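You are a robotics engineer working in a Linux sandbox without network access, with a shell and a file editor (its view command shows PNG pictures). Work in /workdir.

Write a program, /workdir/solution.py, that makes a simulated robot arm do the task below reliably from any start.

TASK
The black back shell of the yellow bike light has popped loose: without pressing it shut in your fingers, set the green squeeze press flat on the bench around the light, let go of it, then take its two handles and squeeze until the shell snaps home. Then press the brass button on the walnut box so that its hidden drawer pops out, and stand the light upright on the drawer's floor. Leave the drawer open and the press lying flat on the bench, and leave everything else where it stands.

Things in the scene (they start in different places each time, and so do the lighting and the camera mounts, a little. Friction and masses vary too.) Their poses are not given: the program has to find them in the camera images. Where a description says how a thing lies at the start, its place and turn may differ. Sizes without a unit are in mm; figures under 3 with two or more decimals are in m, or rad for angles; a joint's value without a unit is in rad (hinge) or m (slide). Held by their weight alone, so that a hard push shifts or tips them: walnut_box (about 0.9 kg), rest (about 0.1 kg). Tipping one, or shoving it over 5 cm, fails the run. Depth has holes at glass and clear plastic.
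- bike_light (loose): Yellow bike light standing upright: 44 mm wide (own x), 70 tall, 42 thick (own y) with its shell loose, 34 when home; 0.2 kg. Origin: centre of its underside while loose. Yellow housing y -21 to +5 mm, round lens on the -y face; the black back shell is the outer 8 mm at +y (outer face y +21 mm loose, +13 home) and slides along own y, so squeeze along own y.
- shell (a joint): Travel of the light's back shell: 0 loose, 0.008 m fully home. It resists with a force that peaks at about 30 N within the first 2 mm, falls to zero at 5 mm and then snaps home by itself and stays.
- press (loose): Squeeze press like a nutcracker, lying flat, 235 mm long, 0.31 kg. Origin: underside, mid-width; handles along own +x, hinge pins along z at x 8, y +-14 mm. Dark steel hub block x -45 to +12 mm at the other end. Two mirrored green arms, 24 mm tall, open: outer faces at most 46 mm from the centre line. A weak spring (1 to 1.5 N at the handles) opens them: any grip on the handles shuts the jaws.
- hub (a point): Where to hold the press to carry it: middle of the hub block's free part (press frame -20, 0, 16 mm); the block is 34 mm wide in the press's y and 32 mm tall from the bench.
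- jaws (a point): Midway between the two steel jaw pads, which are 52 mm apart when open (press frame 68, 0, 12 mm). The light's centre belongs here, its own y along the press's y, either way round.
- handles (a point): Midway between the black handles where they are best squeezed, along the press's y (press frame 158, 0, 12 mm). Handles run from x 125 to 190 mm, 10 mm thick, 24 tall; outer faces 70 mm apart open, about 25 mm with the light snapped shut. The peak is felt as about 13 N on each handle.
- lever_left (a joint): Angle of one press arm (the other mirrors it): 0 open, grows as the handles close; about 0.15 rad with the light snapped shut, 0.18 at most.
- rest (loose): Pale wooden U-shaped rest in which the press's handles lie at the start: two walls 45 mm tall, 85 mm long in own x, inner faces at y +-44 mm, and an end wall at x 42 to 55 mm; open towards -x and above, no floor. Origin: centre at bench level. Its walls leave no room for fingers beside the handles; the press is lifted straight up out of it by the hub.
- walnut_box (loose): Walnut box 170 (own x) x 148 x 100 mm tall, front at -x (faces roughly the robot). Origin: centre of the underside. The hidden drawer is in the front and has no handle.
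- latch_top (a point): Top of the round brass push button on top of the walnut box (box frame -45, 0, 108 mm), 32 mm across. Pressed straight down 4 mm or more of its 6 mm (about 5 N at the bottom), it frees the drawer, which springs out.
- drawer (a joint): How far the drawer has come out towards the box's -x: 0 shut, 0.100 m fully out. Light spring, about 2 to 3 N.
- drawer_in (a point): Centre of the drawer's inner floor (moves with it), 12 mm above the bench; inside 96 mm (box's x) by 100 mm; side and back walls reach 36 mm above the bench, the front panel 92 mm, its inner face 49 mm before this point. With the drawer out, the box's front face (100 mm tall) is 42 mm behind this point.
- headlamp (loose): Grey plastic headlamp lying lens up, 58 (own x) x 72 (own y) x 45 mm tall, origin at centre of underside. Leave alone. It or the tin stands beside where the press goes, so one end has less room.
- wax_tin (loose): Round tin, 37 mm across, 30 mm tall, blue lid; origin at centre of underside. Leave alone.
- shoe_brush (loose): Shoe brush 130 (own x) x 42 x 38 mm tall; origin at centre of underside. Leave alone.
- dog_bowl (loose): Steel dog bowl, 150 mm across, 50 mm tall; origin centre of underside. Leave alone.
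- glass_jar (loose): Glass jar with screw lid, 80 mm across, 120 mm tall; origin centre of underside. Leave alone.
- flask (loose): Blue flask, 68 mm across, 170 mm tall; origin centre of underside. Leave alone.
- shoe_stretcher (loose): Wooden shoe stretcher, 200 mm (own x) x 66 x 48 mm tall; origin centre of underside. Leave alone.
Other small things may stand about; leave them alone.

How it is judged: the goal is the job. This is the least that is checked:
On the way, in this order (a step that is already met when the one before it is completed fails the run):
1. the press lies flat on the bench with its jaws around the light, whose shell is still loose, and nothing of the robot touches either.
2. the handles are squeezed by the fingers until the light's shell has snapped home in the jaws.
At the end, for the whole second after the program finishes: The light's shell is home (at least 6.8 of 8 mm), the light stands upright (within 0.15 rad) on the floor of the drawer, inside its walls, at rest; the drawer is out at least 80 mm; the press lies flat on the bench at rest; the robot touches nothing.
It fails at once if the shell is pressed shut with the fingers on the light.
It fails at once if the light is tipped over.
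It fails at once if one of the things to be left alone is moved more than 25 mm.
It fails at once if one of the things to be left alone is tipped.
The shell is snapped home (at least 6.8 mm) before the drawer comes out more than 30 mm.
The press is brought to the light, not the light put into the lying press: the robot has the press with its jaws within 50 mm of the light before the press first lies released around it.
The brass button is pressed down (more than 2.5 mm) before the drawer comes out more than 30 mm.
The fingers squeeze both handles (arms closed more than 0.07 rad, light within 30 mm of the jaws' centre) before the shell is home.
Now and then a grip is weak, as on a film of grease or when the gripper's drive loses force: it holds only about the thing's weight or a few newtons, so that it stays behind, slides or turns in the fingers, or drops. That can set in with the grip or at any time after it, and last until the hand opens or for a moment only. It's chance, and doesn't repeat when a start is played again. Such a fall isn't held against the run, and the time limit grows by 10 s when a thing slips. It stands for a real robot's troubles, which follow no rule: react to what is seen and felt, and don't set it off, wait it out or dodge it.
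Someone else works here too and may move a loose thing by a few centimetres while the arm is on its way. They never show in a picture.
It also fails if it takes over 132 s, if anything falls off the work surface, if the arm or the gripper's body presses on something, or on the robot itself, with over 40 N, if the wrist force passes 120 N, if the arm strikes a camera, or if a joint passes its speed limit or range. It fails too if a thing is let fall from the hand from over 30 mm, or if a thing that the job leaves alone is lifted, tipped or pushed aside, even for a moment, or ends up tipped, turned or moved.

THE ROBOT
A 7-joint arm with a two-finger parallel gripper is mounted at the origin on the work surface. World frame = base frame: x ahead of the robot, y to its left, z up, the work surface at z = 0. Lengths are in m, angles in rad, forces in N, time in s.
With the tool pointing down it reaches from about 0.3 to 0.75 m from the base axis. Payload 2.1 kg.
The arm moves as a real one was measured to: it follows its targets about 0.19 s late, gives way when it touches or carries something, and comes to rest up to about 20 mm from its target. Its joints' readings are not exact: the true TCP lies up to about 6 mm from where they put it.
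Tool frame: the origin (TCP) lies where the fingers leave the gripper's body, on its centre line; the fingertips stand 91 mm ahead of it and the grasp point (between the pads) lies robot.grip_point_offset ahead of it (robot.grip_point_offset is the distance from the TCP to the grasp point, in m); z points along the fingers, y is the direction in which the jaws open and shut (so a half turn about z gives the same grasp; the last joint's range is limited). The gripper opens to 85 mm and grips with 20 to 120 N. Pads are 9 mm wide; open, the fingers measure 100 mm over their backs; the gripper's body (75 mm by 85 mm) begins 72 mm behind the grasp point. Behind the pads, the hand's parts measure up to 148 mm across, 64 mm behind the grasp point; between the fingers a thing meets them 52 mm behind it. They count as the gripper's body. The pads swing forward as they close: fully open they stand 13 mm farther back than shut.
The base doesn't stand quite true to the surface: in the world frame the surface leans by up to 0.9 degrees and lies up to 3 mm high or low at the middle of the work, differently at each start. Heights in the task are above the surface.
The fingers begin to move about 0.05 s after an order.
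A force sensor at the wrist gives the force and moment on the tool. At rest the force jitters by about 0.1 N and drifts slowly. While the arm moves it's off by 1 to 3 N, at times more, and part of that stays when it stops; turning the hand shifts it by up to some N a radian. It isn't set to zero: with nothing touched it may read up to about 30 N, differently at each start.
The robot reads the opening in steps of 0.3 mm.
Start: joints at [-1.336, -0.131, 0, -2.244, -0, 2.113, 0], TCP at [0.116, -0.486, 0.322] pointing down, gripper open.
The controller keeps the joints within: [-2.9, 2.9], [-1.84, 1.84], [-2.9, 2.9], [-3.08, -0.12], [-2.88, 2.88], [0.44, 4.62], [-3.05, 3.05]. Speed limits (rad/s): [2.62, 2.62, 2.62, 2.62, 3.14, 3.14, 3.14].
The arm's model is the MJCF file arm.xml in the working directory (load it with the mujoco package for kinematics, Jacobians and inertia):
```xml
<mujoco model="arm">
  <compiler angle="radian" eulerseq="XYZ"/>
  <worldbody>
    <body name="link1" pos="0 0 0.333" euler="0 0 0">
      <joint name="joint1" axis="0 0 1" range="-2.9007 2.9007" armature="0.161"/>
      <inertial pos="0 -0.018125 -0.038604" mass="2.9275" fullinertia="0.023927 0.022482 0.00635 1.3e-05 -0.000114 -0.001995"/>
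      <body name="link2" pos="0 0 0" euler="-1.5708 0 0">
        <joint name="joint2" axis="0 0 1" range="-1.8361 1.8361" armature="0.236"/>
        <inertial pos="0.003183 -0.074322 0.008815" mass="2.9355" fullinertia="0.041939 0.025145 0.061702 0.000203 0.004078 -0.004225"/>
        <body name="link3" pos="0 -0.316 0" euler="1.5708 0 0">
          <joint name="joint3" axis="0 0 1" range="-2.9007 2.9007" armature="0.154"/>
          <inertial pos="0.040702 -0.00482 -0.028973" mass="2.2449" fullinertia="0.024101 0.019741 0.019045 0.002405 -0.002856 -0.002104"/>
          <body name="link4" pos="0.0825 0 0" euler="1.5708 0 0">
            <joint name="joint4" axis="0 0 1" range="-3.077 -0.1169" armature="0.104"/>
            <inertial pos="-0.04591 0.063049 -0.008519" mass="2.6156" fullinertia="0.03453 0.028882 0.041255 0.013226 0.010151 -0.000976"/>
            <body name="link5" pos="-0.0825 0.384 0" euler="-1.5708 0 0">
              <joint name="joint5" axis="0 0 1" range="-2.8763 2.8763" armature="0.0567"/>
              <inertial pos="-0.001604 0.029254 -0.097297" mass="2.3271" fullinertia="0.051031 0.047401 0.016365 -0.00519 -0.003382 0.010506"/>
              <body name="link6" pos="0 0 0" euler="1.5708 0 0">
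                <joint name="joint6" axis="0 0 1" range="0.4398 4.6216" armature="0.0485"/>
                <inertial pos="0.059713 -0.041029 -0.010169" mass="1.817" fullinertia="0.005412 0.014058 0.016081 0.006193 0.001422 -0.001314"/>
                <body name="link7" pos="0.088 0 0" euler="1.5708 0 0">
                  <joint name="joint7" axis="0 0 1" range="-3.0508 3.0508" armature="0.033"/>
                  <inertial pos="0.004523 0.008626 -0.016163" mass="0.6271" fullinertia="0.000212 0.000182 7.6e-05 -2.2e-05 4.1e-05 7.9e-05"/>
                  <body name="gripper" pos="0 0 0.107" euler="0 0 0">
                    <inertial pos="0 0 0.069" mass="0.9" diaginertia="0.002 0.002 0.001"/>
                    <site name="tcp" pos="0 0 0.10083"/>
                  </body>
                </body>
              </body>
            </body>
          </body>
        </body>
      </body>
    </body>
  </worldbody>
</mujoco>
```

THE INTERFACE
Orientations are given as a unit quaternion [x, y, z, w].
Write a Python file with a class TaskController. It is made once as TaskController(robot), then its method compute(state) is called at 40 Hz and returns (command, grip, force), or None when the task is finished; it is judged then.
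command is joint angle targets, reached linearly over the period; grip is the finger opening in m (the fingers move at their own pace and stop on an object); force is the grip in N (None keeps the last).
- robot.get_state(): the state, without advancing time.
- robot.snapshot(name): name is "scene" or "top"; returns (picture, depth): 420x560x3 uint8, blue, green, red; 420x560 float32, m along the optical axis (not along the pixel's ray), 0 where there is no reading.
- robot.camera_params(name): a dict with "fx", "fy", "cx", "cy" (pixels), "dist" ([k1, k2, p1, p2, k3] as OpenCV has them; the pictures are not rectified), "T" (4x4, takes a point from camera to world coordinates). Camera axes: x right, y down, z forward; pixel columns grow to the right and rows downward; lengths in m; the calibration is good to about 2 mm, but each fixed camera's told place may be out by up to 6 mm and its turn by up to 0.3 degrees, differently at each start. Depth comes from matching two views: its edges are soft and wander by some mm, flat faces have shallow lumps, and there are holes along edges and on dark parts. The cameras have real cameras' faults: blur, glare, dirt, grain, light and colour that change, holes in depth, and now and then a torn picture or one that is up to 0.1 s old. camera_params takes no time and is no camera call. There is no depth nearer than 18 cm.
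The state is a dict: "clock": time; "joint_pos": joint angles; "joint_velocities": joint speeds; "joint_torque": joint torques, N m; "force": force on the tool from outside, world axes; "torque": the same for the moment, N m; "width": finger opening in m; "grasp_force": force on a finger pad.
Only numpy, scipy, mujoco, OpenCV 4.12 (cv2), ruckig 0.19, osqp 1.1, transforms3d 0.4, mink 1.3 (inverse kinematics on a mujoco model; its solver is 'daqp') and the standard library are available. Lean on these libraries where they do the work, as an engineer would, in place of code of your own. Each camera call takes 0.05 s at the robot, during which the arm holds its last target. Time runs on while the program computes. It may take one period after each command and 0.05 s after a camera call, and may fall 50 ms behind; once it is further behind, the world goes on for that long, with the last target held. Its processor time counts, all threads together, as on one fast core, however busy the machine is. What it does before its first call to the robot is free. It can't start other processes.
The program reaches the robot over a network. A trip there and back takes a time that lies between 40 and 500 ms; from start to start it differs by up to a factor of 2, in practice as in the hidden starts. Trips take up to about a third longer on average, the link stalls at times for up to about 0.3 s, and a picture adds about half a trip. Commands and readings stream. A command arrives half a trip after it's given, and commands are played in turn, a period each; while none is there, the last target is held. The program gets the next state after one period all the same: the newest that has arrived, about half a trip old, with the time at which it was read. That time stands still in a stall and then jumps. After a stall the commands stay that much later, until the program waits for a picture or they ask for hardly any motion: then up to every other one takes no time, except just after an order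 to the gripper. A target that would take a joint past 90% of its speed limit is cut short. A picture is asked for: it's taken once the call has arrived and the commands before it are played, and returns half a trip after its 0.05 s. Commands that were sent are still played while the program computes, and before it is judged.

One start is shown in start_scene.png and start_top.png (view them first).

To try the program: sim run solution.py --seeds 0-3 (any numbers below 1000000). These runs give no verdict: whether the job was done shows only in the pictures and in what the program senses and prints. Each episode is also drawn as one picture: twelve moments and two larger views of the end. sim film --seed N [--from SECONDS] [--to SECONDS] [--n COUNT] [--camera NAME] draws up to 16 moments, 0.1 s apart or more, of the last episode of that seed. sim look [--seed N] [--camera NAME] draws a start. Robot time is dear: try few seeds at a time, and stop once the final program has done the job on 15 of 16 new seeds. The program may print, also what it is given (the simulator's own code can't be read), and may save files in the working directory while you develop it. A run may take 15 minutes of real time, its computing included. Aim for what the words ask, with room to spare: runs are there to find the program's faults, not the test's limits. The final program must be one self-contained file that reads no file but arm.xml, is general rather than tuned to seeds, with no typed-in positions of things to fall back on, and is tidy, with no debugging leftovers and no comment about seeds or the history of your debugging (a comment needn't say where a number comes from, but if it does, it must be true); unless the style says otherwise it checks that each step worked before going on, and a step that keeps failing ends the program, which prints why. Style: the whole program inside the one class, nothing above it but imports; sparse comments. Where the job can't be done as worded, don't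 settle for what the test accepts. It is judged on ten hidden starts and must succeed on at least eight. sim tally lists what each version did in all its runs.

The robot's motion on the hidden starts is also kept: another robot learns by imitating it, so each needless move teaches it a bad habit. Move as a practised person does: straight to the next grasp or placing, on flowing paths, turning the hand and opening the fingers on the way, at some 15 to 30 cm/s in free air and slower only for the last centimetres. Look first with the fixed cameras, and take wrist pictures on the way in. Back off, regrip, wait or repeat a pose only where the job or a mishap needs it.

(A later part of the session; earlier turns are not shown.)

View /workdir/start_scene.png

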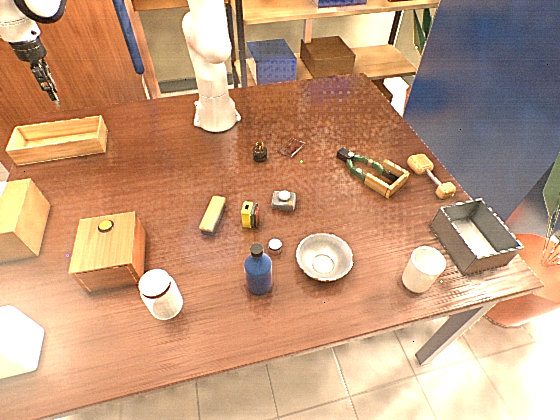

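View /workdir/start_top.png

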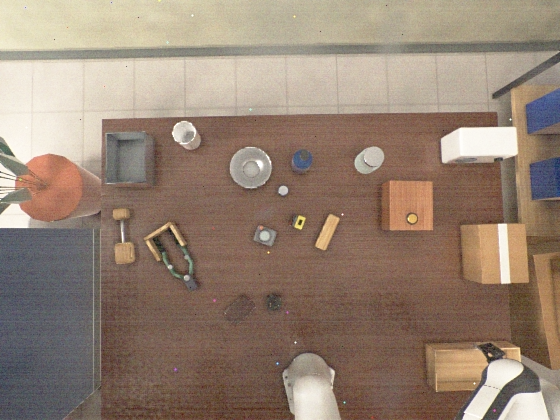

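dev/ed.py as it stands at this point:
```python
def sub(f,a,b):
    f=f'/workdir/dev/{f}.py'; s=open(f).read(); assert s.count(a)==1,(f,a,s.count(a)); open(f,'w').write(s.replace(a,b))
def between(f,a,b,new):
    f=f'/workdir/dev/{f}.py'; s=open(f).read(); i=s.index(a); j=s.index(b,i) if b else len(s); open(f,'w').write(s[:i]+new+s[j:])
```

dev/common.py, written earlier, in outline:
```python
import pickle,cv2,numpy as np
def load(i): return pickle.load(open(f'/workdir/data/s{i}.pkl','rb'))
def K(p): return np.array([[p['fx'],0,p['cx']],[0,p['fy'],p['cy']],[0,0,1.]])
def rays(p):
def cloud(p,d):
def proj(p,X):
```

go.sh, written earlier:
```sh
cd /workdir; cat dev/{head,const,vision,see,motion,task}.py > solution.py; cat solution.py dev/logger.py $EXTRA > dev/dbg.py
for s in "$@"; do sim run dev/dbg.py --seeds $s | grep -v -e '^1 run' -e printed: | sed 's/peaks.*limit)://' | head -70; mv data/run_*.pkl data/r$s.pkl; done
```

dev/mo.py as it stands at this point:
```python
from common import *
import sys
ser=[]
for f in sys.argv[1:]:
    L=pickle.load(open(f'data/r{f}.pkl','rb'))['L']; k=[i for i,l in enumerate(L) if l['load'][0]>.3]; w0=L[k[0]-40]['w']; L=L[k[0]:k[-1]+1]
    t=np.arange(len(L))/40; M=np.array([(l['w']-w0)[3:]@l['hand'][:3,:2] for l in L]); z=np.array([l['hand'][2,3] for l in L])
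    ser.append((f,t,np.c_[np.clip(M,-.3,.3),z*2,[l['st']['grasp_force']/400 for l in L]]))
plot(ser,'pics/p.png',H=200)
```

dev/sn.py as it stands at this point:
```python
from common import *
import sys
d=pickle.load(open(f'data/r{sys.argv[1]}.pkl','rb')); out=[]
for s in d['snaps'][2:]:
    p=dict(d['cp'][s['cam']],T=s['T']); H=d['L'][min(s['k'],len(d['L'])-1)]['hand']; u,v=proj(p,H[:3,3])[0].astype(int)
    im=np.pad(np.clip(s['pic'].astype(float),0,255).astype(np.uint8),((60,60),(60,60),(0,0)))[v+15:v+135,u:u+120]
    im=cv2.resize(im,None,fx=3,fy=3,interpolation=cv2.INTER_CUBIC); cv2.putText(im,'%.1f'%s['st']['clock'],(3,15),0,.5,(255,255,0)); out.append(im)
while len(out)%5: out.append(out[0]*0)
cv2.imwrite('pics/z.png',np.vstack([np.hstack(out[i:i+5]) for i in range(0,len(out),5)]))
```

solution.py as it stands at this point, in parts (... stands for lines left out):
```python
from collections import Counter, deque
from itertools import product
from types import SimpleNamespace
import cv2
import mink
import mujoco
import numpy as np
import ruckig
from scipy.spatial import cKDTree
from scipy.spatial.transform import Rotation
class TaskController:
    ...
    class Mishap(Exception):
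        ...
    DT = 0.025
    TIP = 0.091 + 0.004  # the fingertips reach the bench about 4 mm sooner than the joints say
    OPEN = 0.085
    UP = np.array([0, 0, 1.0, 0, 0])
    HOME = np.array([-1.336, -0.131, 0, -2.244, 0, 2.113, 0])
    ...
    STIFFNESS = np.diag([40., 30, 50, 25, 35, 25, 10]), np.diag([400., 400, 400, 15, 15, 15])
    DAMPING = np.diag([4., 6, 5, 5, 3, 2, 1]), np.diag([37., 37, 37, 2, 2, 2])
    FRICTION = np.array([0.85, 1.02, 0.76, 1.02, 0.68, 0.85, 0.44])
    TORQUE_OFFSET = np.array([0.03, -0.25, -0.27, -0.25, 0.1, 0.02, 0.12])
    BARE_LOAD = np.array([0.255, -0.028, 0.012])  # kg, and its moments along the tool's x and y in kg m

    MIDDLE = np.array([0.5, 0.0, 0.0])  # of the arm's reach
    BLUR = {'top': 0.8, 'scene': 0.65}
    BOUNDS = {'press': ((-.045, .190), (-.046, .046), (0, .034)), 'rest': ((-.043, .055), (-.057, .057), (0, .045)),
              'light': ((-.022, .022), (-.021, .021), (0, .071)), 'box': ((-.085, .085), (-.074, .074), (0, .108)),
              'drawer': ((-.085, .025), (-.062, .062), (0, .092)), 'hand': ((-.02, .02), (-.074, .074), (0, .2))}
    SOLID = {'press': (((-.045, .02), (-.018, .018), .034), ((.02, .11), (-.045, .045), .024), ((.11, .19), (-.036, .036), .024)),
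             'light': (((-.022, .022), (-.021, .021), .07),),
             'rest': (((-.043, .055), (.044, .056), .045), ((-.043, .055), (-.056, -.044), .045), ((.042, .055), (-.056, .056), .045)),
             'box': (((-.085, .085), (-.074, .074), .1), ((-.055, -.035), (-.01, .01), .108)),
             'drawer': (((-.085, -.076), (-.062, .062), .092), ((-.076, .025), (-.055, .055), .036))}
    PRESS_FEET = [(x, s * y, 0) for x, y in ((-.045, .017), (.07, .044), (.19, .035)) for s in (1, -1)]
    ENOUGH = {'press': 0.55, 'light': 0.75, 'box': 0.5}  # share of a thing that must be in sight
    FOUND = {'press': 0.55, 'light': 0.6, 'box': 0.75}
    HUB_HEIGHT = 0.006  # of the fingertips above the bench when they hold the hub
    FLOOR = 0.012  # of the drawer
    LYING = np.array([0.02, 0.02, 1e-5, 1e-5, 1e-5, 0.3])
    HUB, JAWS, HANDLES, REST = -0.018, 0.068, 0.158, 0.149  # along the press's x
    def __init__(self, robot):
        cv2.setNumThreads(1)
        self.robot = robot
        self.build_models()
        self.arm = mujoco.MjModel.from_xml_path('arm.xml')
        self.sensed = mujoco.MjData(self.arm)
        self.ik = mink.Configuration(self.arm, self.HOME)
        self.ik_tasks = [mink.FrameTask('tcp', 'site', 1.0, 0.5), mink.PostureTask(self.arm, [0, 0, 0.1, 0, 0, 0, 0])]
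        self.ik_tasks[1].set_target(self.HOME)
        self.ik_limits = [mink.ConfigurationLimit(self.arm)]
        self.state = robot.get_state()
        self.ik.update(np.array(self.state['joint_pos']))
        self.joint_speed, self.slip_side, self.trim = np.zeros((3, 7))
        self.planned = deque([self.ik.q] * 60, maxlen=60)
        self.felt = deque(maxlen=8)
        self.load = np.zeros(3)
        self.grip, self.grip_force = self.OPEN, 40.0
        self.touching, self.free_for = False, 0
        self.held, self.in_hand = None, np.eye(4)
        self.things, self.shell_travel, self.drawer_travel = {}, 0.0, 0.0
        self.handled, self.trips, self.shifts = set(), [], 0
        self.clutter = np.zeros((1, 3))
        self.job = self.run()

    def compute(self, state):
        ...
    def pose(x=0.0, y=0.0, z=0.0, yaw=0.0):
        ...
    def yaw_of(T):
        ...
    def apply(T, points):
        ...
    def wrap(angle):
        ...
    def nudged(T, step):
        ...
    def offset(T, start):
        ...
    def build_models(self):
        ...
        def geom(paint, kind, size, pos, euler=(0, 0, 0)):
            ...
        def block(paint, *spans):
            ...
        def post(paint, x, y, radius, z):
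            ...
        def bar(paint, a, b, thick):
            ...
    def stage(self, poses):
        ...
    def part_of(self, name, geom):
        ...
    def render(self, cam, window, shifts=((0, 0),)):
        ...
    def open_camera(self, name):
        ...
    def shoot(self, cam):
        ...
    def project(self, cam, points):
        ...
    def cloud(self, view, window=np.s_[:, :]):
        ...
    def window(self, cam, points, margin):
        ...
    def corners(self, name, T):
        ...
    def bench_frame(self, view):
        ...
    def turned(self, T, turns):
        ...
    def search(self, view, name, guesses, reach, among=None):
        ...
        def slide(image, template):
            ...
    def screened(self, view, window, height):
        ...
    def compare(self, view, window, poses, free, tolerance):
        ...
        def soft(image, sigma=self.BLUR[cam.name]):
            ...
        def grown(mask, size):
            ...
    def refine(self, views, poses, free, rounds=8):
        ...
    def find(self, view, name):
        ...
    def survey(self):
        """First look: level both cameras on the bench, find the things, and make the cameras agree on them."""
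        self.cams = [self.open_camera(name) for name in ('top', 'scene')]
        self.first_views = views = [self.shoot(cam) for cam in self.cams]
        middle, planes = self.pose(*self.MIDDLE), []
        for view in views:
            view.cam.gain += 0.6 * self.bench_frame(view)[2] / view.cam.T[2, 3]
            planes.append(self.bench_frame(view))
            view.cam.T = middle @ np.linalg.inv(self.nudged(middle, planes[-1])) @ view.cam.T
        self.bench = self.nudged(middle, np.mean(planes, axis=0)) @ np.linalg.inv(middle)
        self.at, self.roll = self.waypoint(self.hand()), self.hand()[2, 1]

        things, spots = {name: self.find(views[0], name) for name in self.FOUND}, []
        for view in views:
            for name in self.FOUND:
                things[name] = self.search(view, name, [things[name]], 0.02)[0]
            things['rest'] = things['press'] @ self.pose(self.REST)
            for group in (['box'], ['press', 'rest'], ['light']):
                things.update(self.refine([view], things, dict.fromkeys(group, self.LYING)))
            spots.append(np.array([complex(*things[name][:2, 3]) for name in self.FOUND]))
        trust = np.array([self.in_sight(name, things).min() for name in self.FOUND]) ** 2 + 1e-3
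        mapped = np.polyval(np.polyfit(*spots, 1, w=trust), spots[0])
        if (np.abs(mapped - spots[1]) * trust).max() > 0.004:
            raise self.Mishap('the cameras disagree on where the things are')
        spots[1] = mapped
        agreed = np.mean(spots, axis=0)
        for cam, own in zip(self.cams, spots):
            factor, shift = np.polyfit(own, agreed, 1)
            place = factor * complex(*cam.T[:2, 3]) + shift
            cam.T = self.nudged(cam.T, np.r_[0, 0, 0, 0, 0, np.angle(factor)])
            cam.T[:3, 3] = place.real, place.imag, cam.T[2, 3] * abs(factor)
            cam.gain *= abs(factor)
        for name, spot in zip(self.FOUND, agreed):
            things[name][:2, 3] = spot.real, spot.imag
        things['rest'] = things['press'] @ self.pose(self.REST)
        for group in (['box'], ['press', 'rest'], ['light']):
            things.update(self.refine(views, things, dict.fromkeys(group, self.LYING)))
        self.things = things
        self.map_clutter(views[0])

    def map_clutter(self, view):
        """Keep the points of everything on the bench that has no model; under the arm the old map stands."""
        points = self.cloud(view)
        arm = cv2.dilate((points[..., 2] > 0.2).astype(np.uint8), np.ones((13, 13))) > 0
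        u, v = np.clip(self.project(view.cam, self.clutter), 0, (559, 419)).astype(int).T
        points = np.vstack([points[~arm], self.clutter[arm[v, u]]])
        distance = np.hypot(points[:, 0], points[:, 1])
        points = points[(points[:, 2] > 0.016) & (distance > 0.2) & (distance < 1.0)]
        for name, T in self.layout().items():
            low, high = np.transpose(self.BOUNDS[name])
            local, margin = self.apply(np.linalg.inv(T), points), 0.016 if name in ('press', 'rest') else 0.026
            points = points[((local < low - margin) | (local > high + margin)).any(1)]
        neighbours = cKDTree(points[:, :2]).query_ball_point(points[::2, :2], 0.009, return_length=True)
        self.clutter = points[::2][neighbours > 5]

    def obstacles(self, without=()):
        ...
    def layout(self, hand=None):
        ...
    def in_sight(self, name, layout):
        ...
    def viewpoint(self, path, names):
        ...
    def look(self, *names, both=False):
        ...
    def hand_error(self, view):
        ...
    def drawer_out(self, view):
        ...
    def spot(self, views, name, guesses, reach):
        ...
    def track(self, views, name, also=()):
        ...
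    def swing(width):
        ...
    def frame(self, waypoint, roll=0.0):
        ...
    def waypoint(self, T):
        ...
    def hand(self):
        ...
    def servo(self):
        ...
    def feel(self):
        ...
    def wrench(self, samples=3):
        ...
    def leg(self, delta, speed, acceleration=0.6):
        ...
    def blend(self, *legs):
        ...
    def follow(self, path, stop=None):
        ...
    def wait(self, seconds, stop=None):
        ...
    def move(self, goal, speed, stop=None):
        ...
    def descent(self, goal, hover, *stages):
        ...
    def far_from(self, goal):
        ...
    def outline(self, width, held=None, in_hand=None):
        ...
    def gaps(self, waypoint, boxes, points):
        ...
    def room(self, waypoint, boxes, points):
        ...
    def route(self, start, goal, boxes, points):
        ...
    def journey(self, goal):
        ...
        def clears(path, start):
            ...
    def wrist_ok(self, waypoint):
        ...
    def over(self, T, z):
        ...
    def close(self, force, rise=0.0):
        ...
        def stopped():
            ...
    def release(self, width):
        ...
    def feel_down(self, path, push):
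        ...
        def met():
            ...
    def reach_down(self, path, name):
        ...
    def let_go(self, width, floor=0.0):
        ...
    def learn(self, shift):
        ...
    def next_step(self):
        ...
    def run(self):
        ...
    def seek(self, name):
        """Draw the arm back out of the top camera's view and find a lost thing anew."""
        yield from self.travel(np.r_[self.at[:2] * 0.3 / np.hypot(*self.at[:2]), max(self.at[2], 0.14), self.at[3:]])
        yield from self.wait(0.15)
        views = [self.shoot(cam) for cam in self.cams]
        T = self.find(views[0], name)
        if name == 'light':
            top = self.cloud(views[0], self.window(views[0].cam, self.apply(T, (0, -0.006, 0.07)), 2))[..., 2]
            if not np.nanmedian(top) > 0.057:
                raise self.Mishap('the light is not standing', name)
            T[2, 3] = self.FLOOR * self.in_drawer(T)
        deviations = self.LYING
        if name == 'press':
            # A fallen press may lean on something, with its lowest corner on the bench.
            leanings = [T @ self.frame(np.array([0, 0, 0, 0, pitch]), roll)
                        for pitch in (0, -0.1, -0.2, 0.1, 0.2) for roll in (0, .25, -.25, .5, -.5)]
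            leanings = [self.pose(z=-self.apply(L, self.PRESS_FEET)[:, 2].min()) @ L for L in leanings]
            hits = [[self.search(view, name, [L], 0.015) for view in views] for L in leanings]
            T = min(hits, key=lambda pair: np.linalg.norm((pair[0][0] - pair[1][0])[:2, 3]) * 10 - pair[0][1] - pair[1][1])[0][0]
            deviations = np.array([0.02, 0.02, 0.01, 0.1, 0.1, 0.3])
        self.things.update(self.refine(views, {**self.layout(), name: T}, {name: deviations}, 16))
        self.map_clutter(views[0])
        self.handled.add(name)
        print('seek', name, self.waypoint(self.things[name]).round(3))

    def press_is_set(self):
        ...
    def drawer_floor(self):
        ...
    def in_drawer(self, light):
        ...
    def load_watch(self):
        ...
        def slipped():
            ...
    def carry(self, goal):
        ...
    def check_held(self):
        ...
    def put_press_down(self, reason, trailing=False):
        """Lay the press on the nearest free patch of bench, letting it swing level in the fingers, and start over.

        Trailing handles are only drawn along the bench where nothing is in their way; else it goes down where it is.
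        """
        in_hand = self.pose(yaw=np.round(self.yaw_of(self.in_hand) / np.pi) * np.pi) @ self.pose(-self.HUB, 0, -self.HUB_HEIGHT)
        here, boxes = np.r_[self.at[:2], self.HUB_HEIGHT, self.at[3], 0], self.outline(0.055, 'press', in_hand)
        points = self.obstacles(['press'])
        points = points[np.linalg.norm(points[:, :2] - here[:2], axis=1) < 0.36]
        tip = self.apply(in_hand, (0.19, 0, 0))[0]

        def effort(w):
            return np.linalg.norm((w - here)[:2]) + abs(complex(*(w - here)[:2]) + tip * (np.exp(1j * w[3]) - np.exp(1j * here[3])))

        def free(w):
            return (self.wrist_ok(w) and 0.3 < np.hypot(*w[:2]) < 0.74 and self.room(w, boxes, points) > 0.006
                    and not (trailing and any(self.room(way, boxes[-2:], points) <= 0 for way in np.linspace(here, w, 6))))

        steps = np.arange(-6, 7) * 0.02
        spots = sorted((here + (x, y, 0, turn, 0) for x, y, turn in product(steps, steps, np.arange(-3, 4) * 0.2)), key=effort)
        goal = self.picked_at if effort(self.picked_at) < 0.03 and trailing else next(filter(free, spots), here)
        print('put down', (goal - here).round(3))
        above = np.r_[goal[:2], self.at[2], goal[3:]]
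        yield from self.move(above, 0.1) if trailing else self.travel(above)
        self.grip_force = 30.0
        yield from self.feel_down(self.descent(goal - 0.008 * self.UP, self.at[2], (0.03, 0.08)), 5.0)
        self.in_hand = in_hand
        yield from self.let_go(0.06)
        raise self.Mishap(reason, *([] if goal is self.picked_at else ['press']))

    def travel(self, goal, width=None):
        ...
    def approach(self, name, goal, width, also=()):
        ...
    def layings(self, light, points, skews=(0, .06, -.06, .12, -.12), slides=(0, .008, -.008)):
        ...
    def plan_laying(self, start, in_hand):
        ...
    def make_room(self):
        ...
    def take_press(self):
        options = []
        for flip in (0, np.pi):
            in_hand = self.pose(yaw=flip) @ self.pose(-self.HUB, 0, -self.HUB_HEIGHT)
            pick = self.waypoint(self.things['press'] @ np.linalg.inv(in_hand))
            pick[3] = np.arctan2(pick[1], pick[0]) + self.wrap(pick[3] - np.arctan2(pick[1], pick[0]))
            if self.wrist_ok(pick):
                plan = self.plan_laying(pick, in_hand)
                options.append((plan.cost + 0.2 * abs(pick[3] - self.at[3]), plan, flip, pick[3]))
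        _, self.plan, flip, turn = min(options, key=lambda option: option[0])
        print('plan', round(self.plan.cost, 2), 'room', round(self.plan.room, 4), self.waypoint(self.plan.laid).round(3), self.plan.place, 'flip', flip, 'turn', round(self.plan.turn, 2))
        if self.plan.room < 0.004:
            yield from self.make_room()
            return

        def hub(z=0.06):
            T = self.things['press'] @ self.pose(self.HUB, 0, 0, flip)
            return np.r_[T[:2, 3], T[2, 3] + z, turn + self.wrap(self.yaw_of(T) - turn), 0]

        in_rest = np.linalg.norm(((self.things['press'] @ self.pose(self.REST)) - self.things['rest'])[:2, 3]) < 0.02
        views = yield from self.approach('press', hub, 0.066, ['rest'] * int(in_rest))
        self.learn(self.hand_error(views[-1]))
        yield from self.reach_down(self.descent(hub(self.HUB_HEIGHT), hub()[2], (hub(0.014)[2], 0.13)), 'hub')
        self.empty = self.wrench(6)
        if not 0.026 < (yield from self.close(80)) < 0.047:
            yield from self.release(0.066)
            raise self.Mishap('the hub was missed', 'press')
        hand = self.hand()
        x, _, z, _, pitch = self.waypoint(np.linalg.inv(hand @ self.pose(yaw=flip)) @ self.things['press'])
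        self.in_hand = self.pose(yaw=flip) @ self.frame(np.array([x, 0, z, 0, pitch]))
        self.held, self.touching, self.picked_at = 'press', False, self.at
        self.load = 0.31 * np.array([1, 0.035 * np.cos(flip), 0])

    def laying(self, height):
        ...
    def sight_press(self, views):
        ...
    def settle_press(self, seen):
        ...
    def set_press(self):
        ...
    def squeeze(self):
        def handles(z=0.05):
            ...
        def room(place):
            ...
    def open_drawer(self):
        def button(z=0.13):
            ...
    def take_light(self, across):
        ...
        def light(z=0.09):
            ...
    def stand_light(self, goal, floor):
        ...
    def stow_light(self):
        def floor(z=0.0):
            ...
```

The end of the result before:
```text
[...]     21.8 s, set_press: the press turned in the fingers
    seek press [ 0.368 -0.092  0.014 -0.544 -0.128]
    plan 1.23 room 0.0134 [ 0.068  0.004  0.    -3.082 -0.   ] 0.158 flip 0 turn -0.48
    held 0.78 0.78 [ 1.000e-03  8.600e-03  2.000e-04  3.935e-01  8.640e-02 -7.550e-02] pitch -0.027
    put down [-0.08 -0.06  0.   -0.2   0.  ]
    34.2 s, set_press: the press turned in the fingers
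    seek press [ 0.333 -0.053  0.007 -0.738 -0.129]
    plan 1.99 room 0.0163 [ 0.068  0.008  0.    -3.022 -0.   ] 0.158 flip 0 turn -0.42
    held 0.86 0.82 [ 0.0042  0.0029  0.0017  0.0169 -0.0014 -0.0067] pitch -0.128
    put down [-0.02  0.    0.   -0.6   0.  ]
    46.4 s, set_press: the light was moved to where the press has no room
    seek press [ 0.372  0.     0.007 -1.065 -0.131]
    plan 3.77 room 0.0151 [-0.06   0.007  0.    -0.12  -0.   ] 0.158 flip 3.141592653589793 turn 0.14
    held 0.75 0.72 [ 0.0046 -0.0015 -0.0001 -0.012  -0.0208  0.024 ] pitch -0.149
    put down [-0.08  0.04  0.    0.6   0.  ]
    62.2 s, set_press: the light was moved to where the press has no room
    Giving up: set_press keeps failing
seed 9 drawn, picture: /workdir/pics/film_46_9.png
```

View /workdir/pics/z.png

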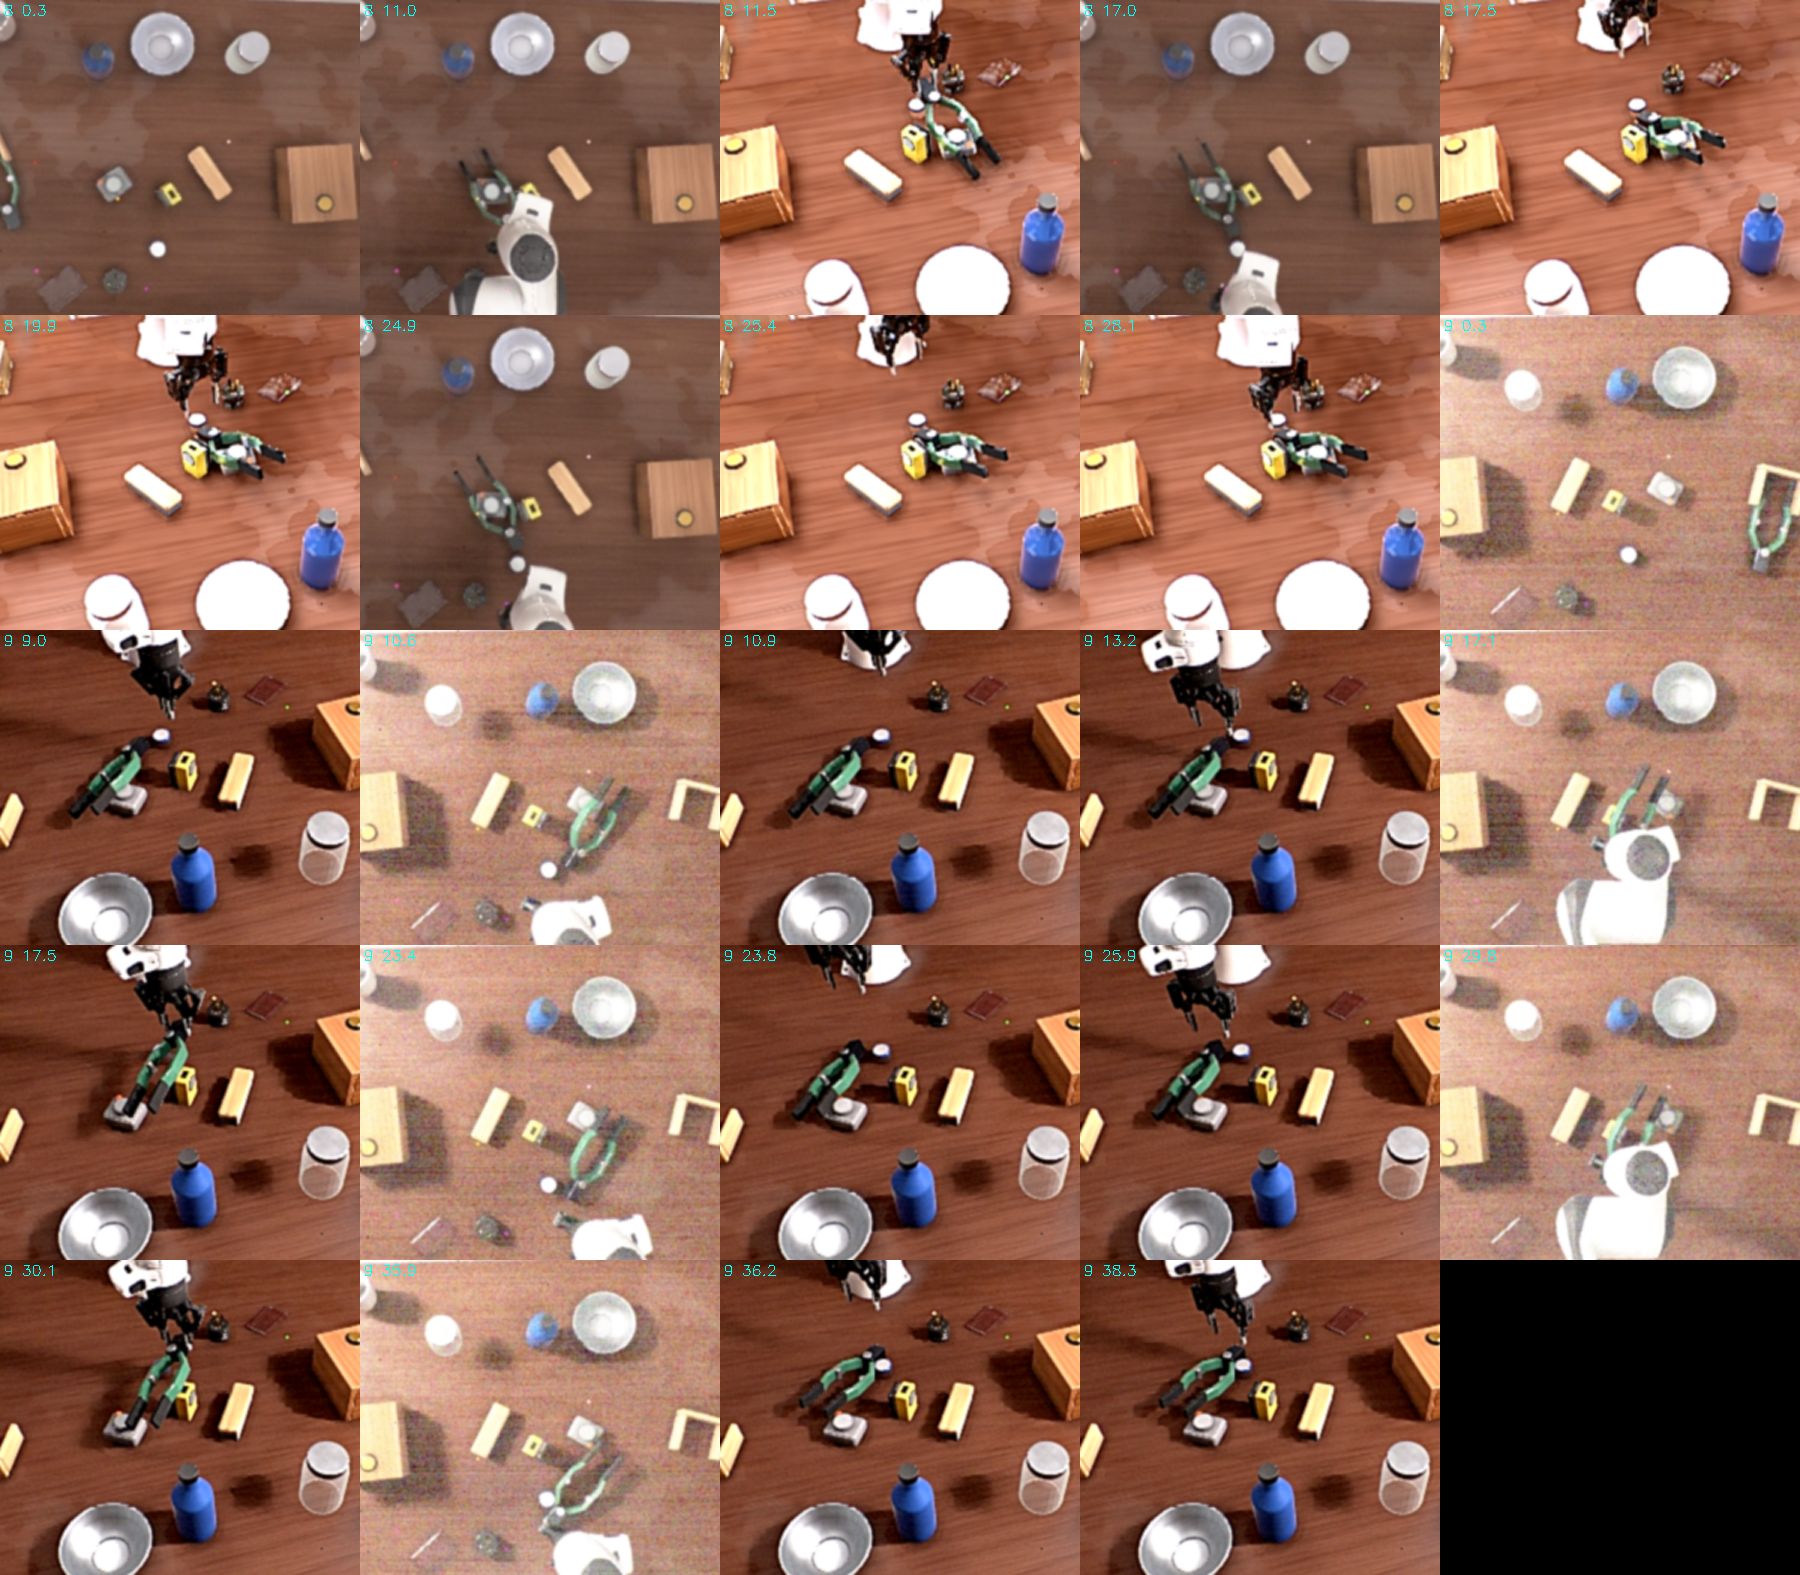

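```bash
cd /workdir/dev; export OMP_NUM_THREADS=1 OPENBLAS_NUM_THREADS=1; python - <<'E'
from ed import *
between('see',"    def map_clutter","            low, high","""    def map_clutter(self, view):
        \"\"\"Keep the points of everything on the bench that has no model, less stray ones.\"\"\"
        points = self.cloud(view).reshape(-1, 3)
        distance = np.hypot(points[:, 0], points[:, 1])
        points = points[(points[:, 2] > 0.016) & (points[:, 2] < 0.2) & (distance > 0.2) & (distance < 1.0)]
        for name, T in self.things.items():
""")
sub('const',",\n              'drawer': ((-.085, .025), (-.062, .062), (0, .092)), 'hand': ((-.02, .02), (-.074, .074), (0, .2))}","}")
sub('const',"        self.clutter = np.zeros((1, 3))\n","")
sub('task',"        self.map_clutter(views[0])\n","")
sub('task',"self.room(w, boxes, points) > 0.006","self.room(w, boxes, points) > (0.006 if trailing else 0.02)")
sub('task',"steps = np.arange(-6, 7) * 0.02","steps = np.arange(-6, 7) * (0.02 if trailing else 0.03)")
sub('task',"np.linalg.norm(points[:, :2] - here[:2], axis=1) < 0.36","np.linalg.norm(points[:, :2] - here[:2], axis=1) < 0.48")
sub('task',"""        views = yield from self.approach('press', hub, 0.066,""","""        opening = 0.066 if self.room(hub(0), self.outline(0.066), self.obstacles(['press'])) > 0.006 else 0.052
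        views = yield from self.approach('press', hub, opening,""")
sub('task',"yield from self.release(0.066)","yield from self.release(opening)")
E
cd ..; F="grep -v -e look -e track -e hand.error"; echo "('press',62,9999,.03395)" > dev/weak.txt; EXTRA=dev/weak.py bash dev/go.sh 8 | $F;  echo "('press',70,10,.04)" > dev/weak.txt; EXTRA=dev/weak.py bash dev/go.sh 9 | $F; cat > dev/df.py <<'E'
from common import *
import sys
out=[]
for f in sys.argv[1:]:
    S=[s for s in pickle.load(open(f'data/r{f}.pkl','rb'))['snaps'] if s['cam']=='scene']
    a,b=(cv2.cvtColor(s['pic'],cv2.COLOR_BGR2GRAY)[125:345,50:470].astype(float) for s in (S[0],S[-1])); b*=np.median(a)/np.median(b)
    im=cv2.resize(np.clip(np.dstack([a,a,b]),0,255).astype(np.uint8),None,fx=1.45,fy=1.45,interpolation=cv2.INTER_CUBIC); cv2.putText(im,f,(3,15),0,.5,(0,255,255)); out.append(im)
while len(out)%3: out.append(out[0]*0)
cv2.imwrite('pics/z.png',np.vstack([np.hstack(out[i:i+3]) for i in range(0,len(out),3)]))
E
python dev/df.py 8 9 0 2 4 6 10 11 12 13 7 3
```

View /workdir/pics/z.png

```text
seed 8: ran (54.74 s, 4.77 s of it while the program computed)
   {'wrist_N': 7.94, 'joint_speed': 0.39}
    plan 1.4 room 0.0148 [-0.068  0.004  0.    -0.06  -0.   ] 0.173 flip 0 turn 0.53
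    WEAK at 9.7417
    held 0.77 0.77 [-0.0048 -0.0018 -0.0066  0.0005  0.4279 -0.0101] pitch 0.430
    put down [0. 0. 0. 0. 0.]
    15.1 s, set_press: the press turned in the fingers
    seek press [ 0.42   0.046  0.016  0.515 -0.321]
    plan 1.36 room 0.0148 [-0.068  0.004  0.    -0.06  -0.   ] 0.173 flip 0 turn 0.53
    held 0.79 0.56 [ 0.002  -0.0019  0.0009  0.0085  0.0557  0.0186] pitch -0.264
    put down [0.15 0.03 0.   0.   0.  ]
    29.4 s, set_press: the press turned in the fingers
    seek press [ 0.56   0.01   0.     0.518 -0.005]
    plan 1.36 room 0.0148 [-0.068  0.004  0.    -0.06  -0.   ] 0.173 flip 0 turn 0.53
    held 0.82 0.67 [ 0.0024  0.0002  0.0011  0.0112 -0.0033  0.0073] pitch -0.007
    landed True 0.0255
    43.8 s, set_press: the press met something on the way down
    held 0.78 0.65 [ 0.0011 -0.0002  0.0009  0.0019 -0.0396 -0.0018] pitch -0.047
    landed True 0.0256
    48.5 s, set_press: the press met something on the way down
    held 0.82 0.64 [ 0.0019  0.0001  0.0016 -0.0053 -0.0328  0.0018] pitch -0.080
    landed True 0.0255
    53.1 s, set_press: the press met something on the way down
    Giving up: set_press keeps failing
seed 8 drawn, picture: /workdir/pics/film_47_8.png
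seed 9: ran (55.38 s, 3.8 s of it while the program computed)
   {'wrist_N': 13.28, 'joint_speed': 0.44}; upsets: ['walnut_box was moved 22 mm at 39.0 s']
    plan 0.6 room 0.014 [ 0.068 -0.     0.     3.142 -0.   ] 0.173 flip 0 turn -0.54
    WEAK at 7.4833
    8.9 s, set_press: the press slipped out of the fingers
    seek press [ 0.407 -0.089  0.015 -0.617 -0.11 ]
    plan 0.52 room 0.014 [ 0.068 -0.     0.     3.142 -0.   ] 0.173 flip 0 turn -0.54
    held 0.8 0.8 [ 0.0032  0.0077 -0.002   0.502   0.0661 -0.0685] pitch -0.028
    put down [-0.03 -0.09  0.    0.2   0.  ]
    19.9 s, set_press: the press turned in the fingers
    seek press [ 0.382 -0.172 -0.    -0.468  0.018]
    plan 0.52 room 0.014 [ 0.068 -0.     0.     3.142 -0.   ] 0.173 flip 0 turn -0.54
    held 0.85 0.81 [ 0.0035 -0.0004  0.0025 -0.0073  0.0152 -0.0073] pitch 0.036
    landed True 0.0032
    light in press [ 6.8000e-02  1.5000e-03  0.0000e+00  3.1338e+00 -0.0000e+00]
    squeezed 0.021861
    button True 0.1005
    drawer 0.10556665565608371
    light width 0.030188999999999997
    landed True 0.0112
    final 0.75 [-0.0008 -0.0033] 0.0994795536361028
    Done at 53.8 s
seed 9 drawn, picture: /workdir/pics/film_48_9.png
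Traceback (most recent call last):
  File "/workdir/dev/df.py", line 6, in <module>
    a,b=(cv2.cvtColor(s['pic'],cv2.COLOR_BGR2GRAY)[125:345,50:470].astype(float) for s in (S[0],S[-1])); b*=np.median(a)/np.median(b)
    ^^^
  File "/workdir/dev/df.py", line 6, in <genexpr>
    a,b=(cv2.cvtColor(s['pic'],cv2.COLOR_BGR2GRAY)[125:345,50:470].astype(float) for s in (S[0],S[-1])); b*=np.median(a)/np.median(b)
         ~~~~~~~~~~~~^^^^^^^^^^^^^^^^^^^^^^^^^^^^^
cv2.error: OpenCV(4.12.0) /io/opencv/modules/imgproc/src/color.simd_helpers.hpp:94: error: (-2:Unspecified error) in function 'cv::impl::{anonymous}::CvtHelper<VScn, VDcn, VDepth, sizePolicy>::CvtHelper(cv::InputArray, cv::OutputArray, int) [with VScn = cv::impl::{anonymous}::Set<3, 4>; VDcn = cv::impl::{anonymous}::Set<1>; VDepth = cv::impl::{anonymous}::Set<0, 2, 5>; cv::impl::{anonymous}::SizePolicy sizePolicy = cv::impl::<unnamed>::NONE; cv::InputArray = const cv::_InputArray&; cv::OutputArray = const cv::_OutputArray&]'
> Unsupported depth of input image:
>     'VDepth::contains(depth)'
> where
>     'depth' is 7 (CV_16F)
```

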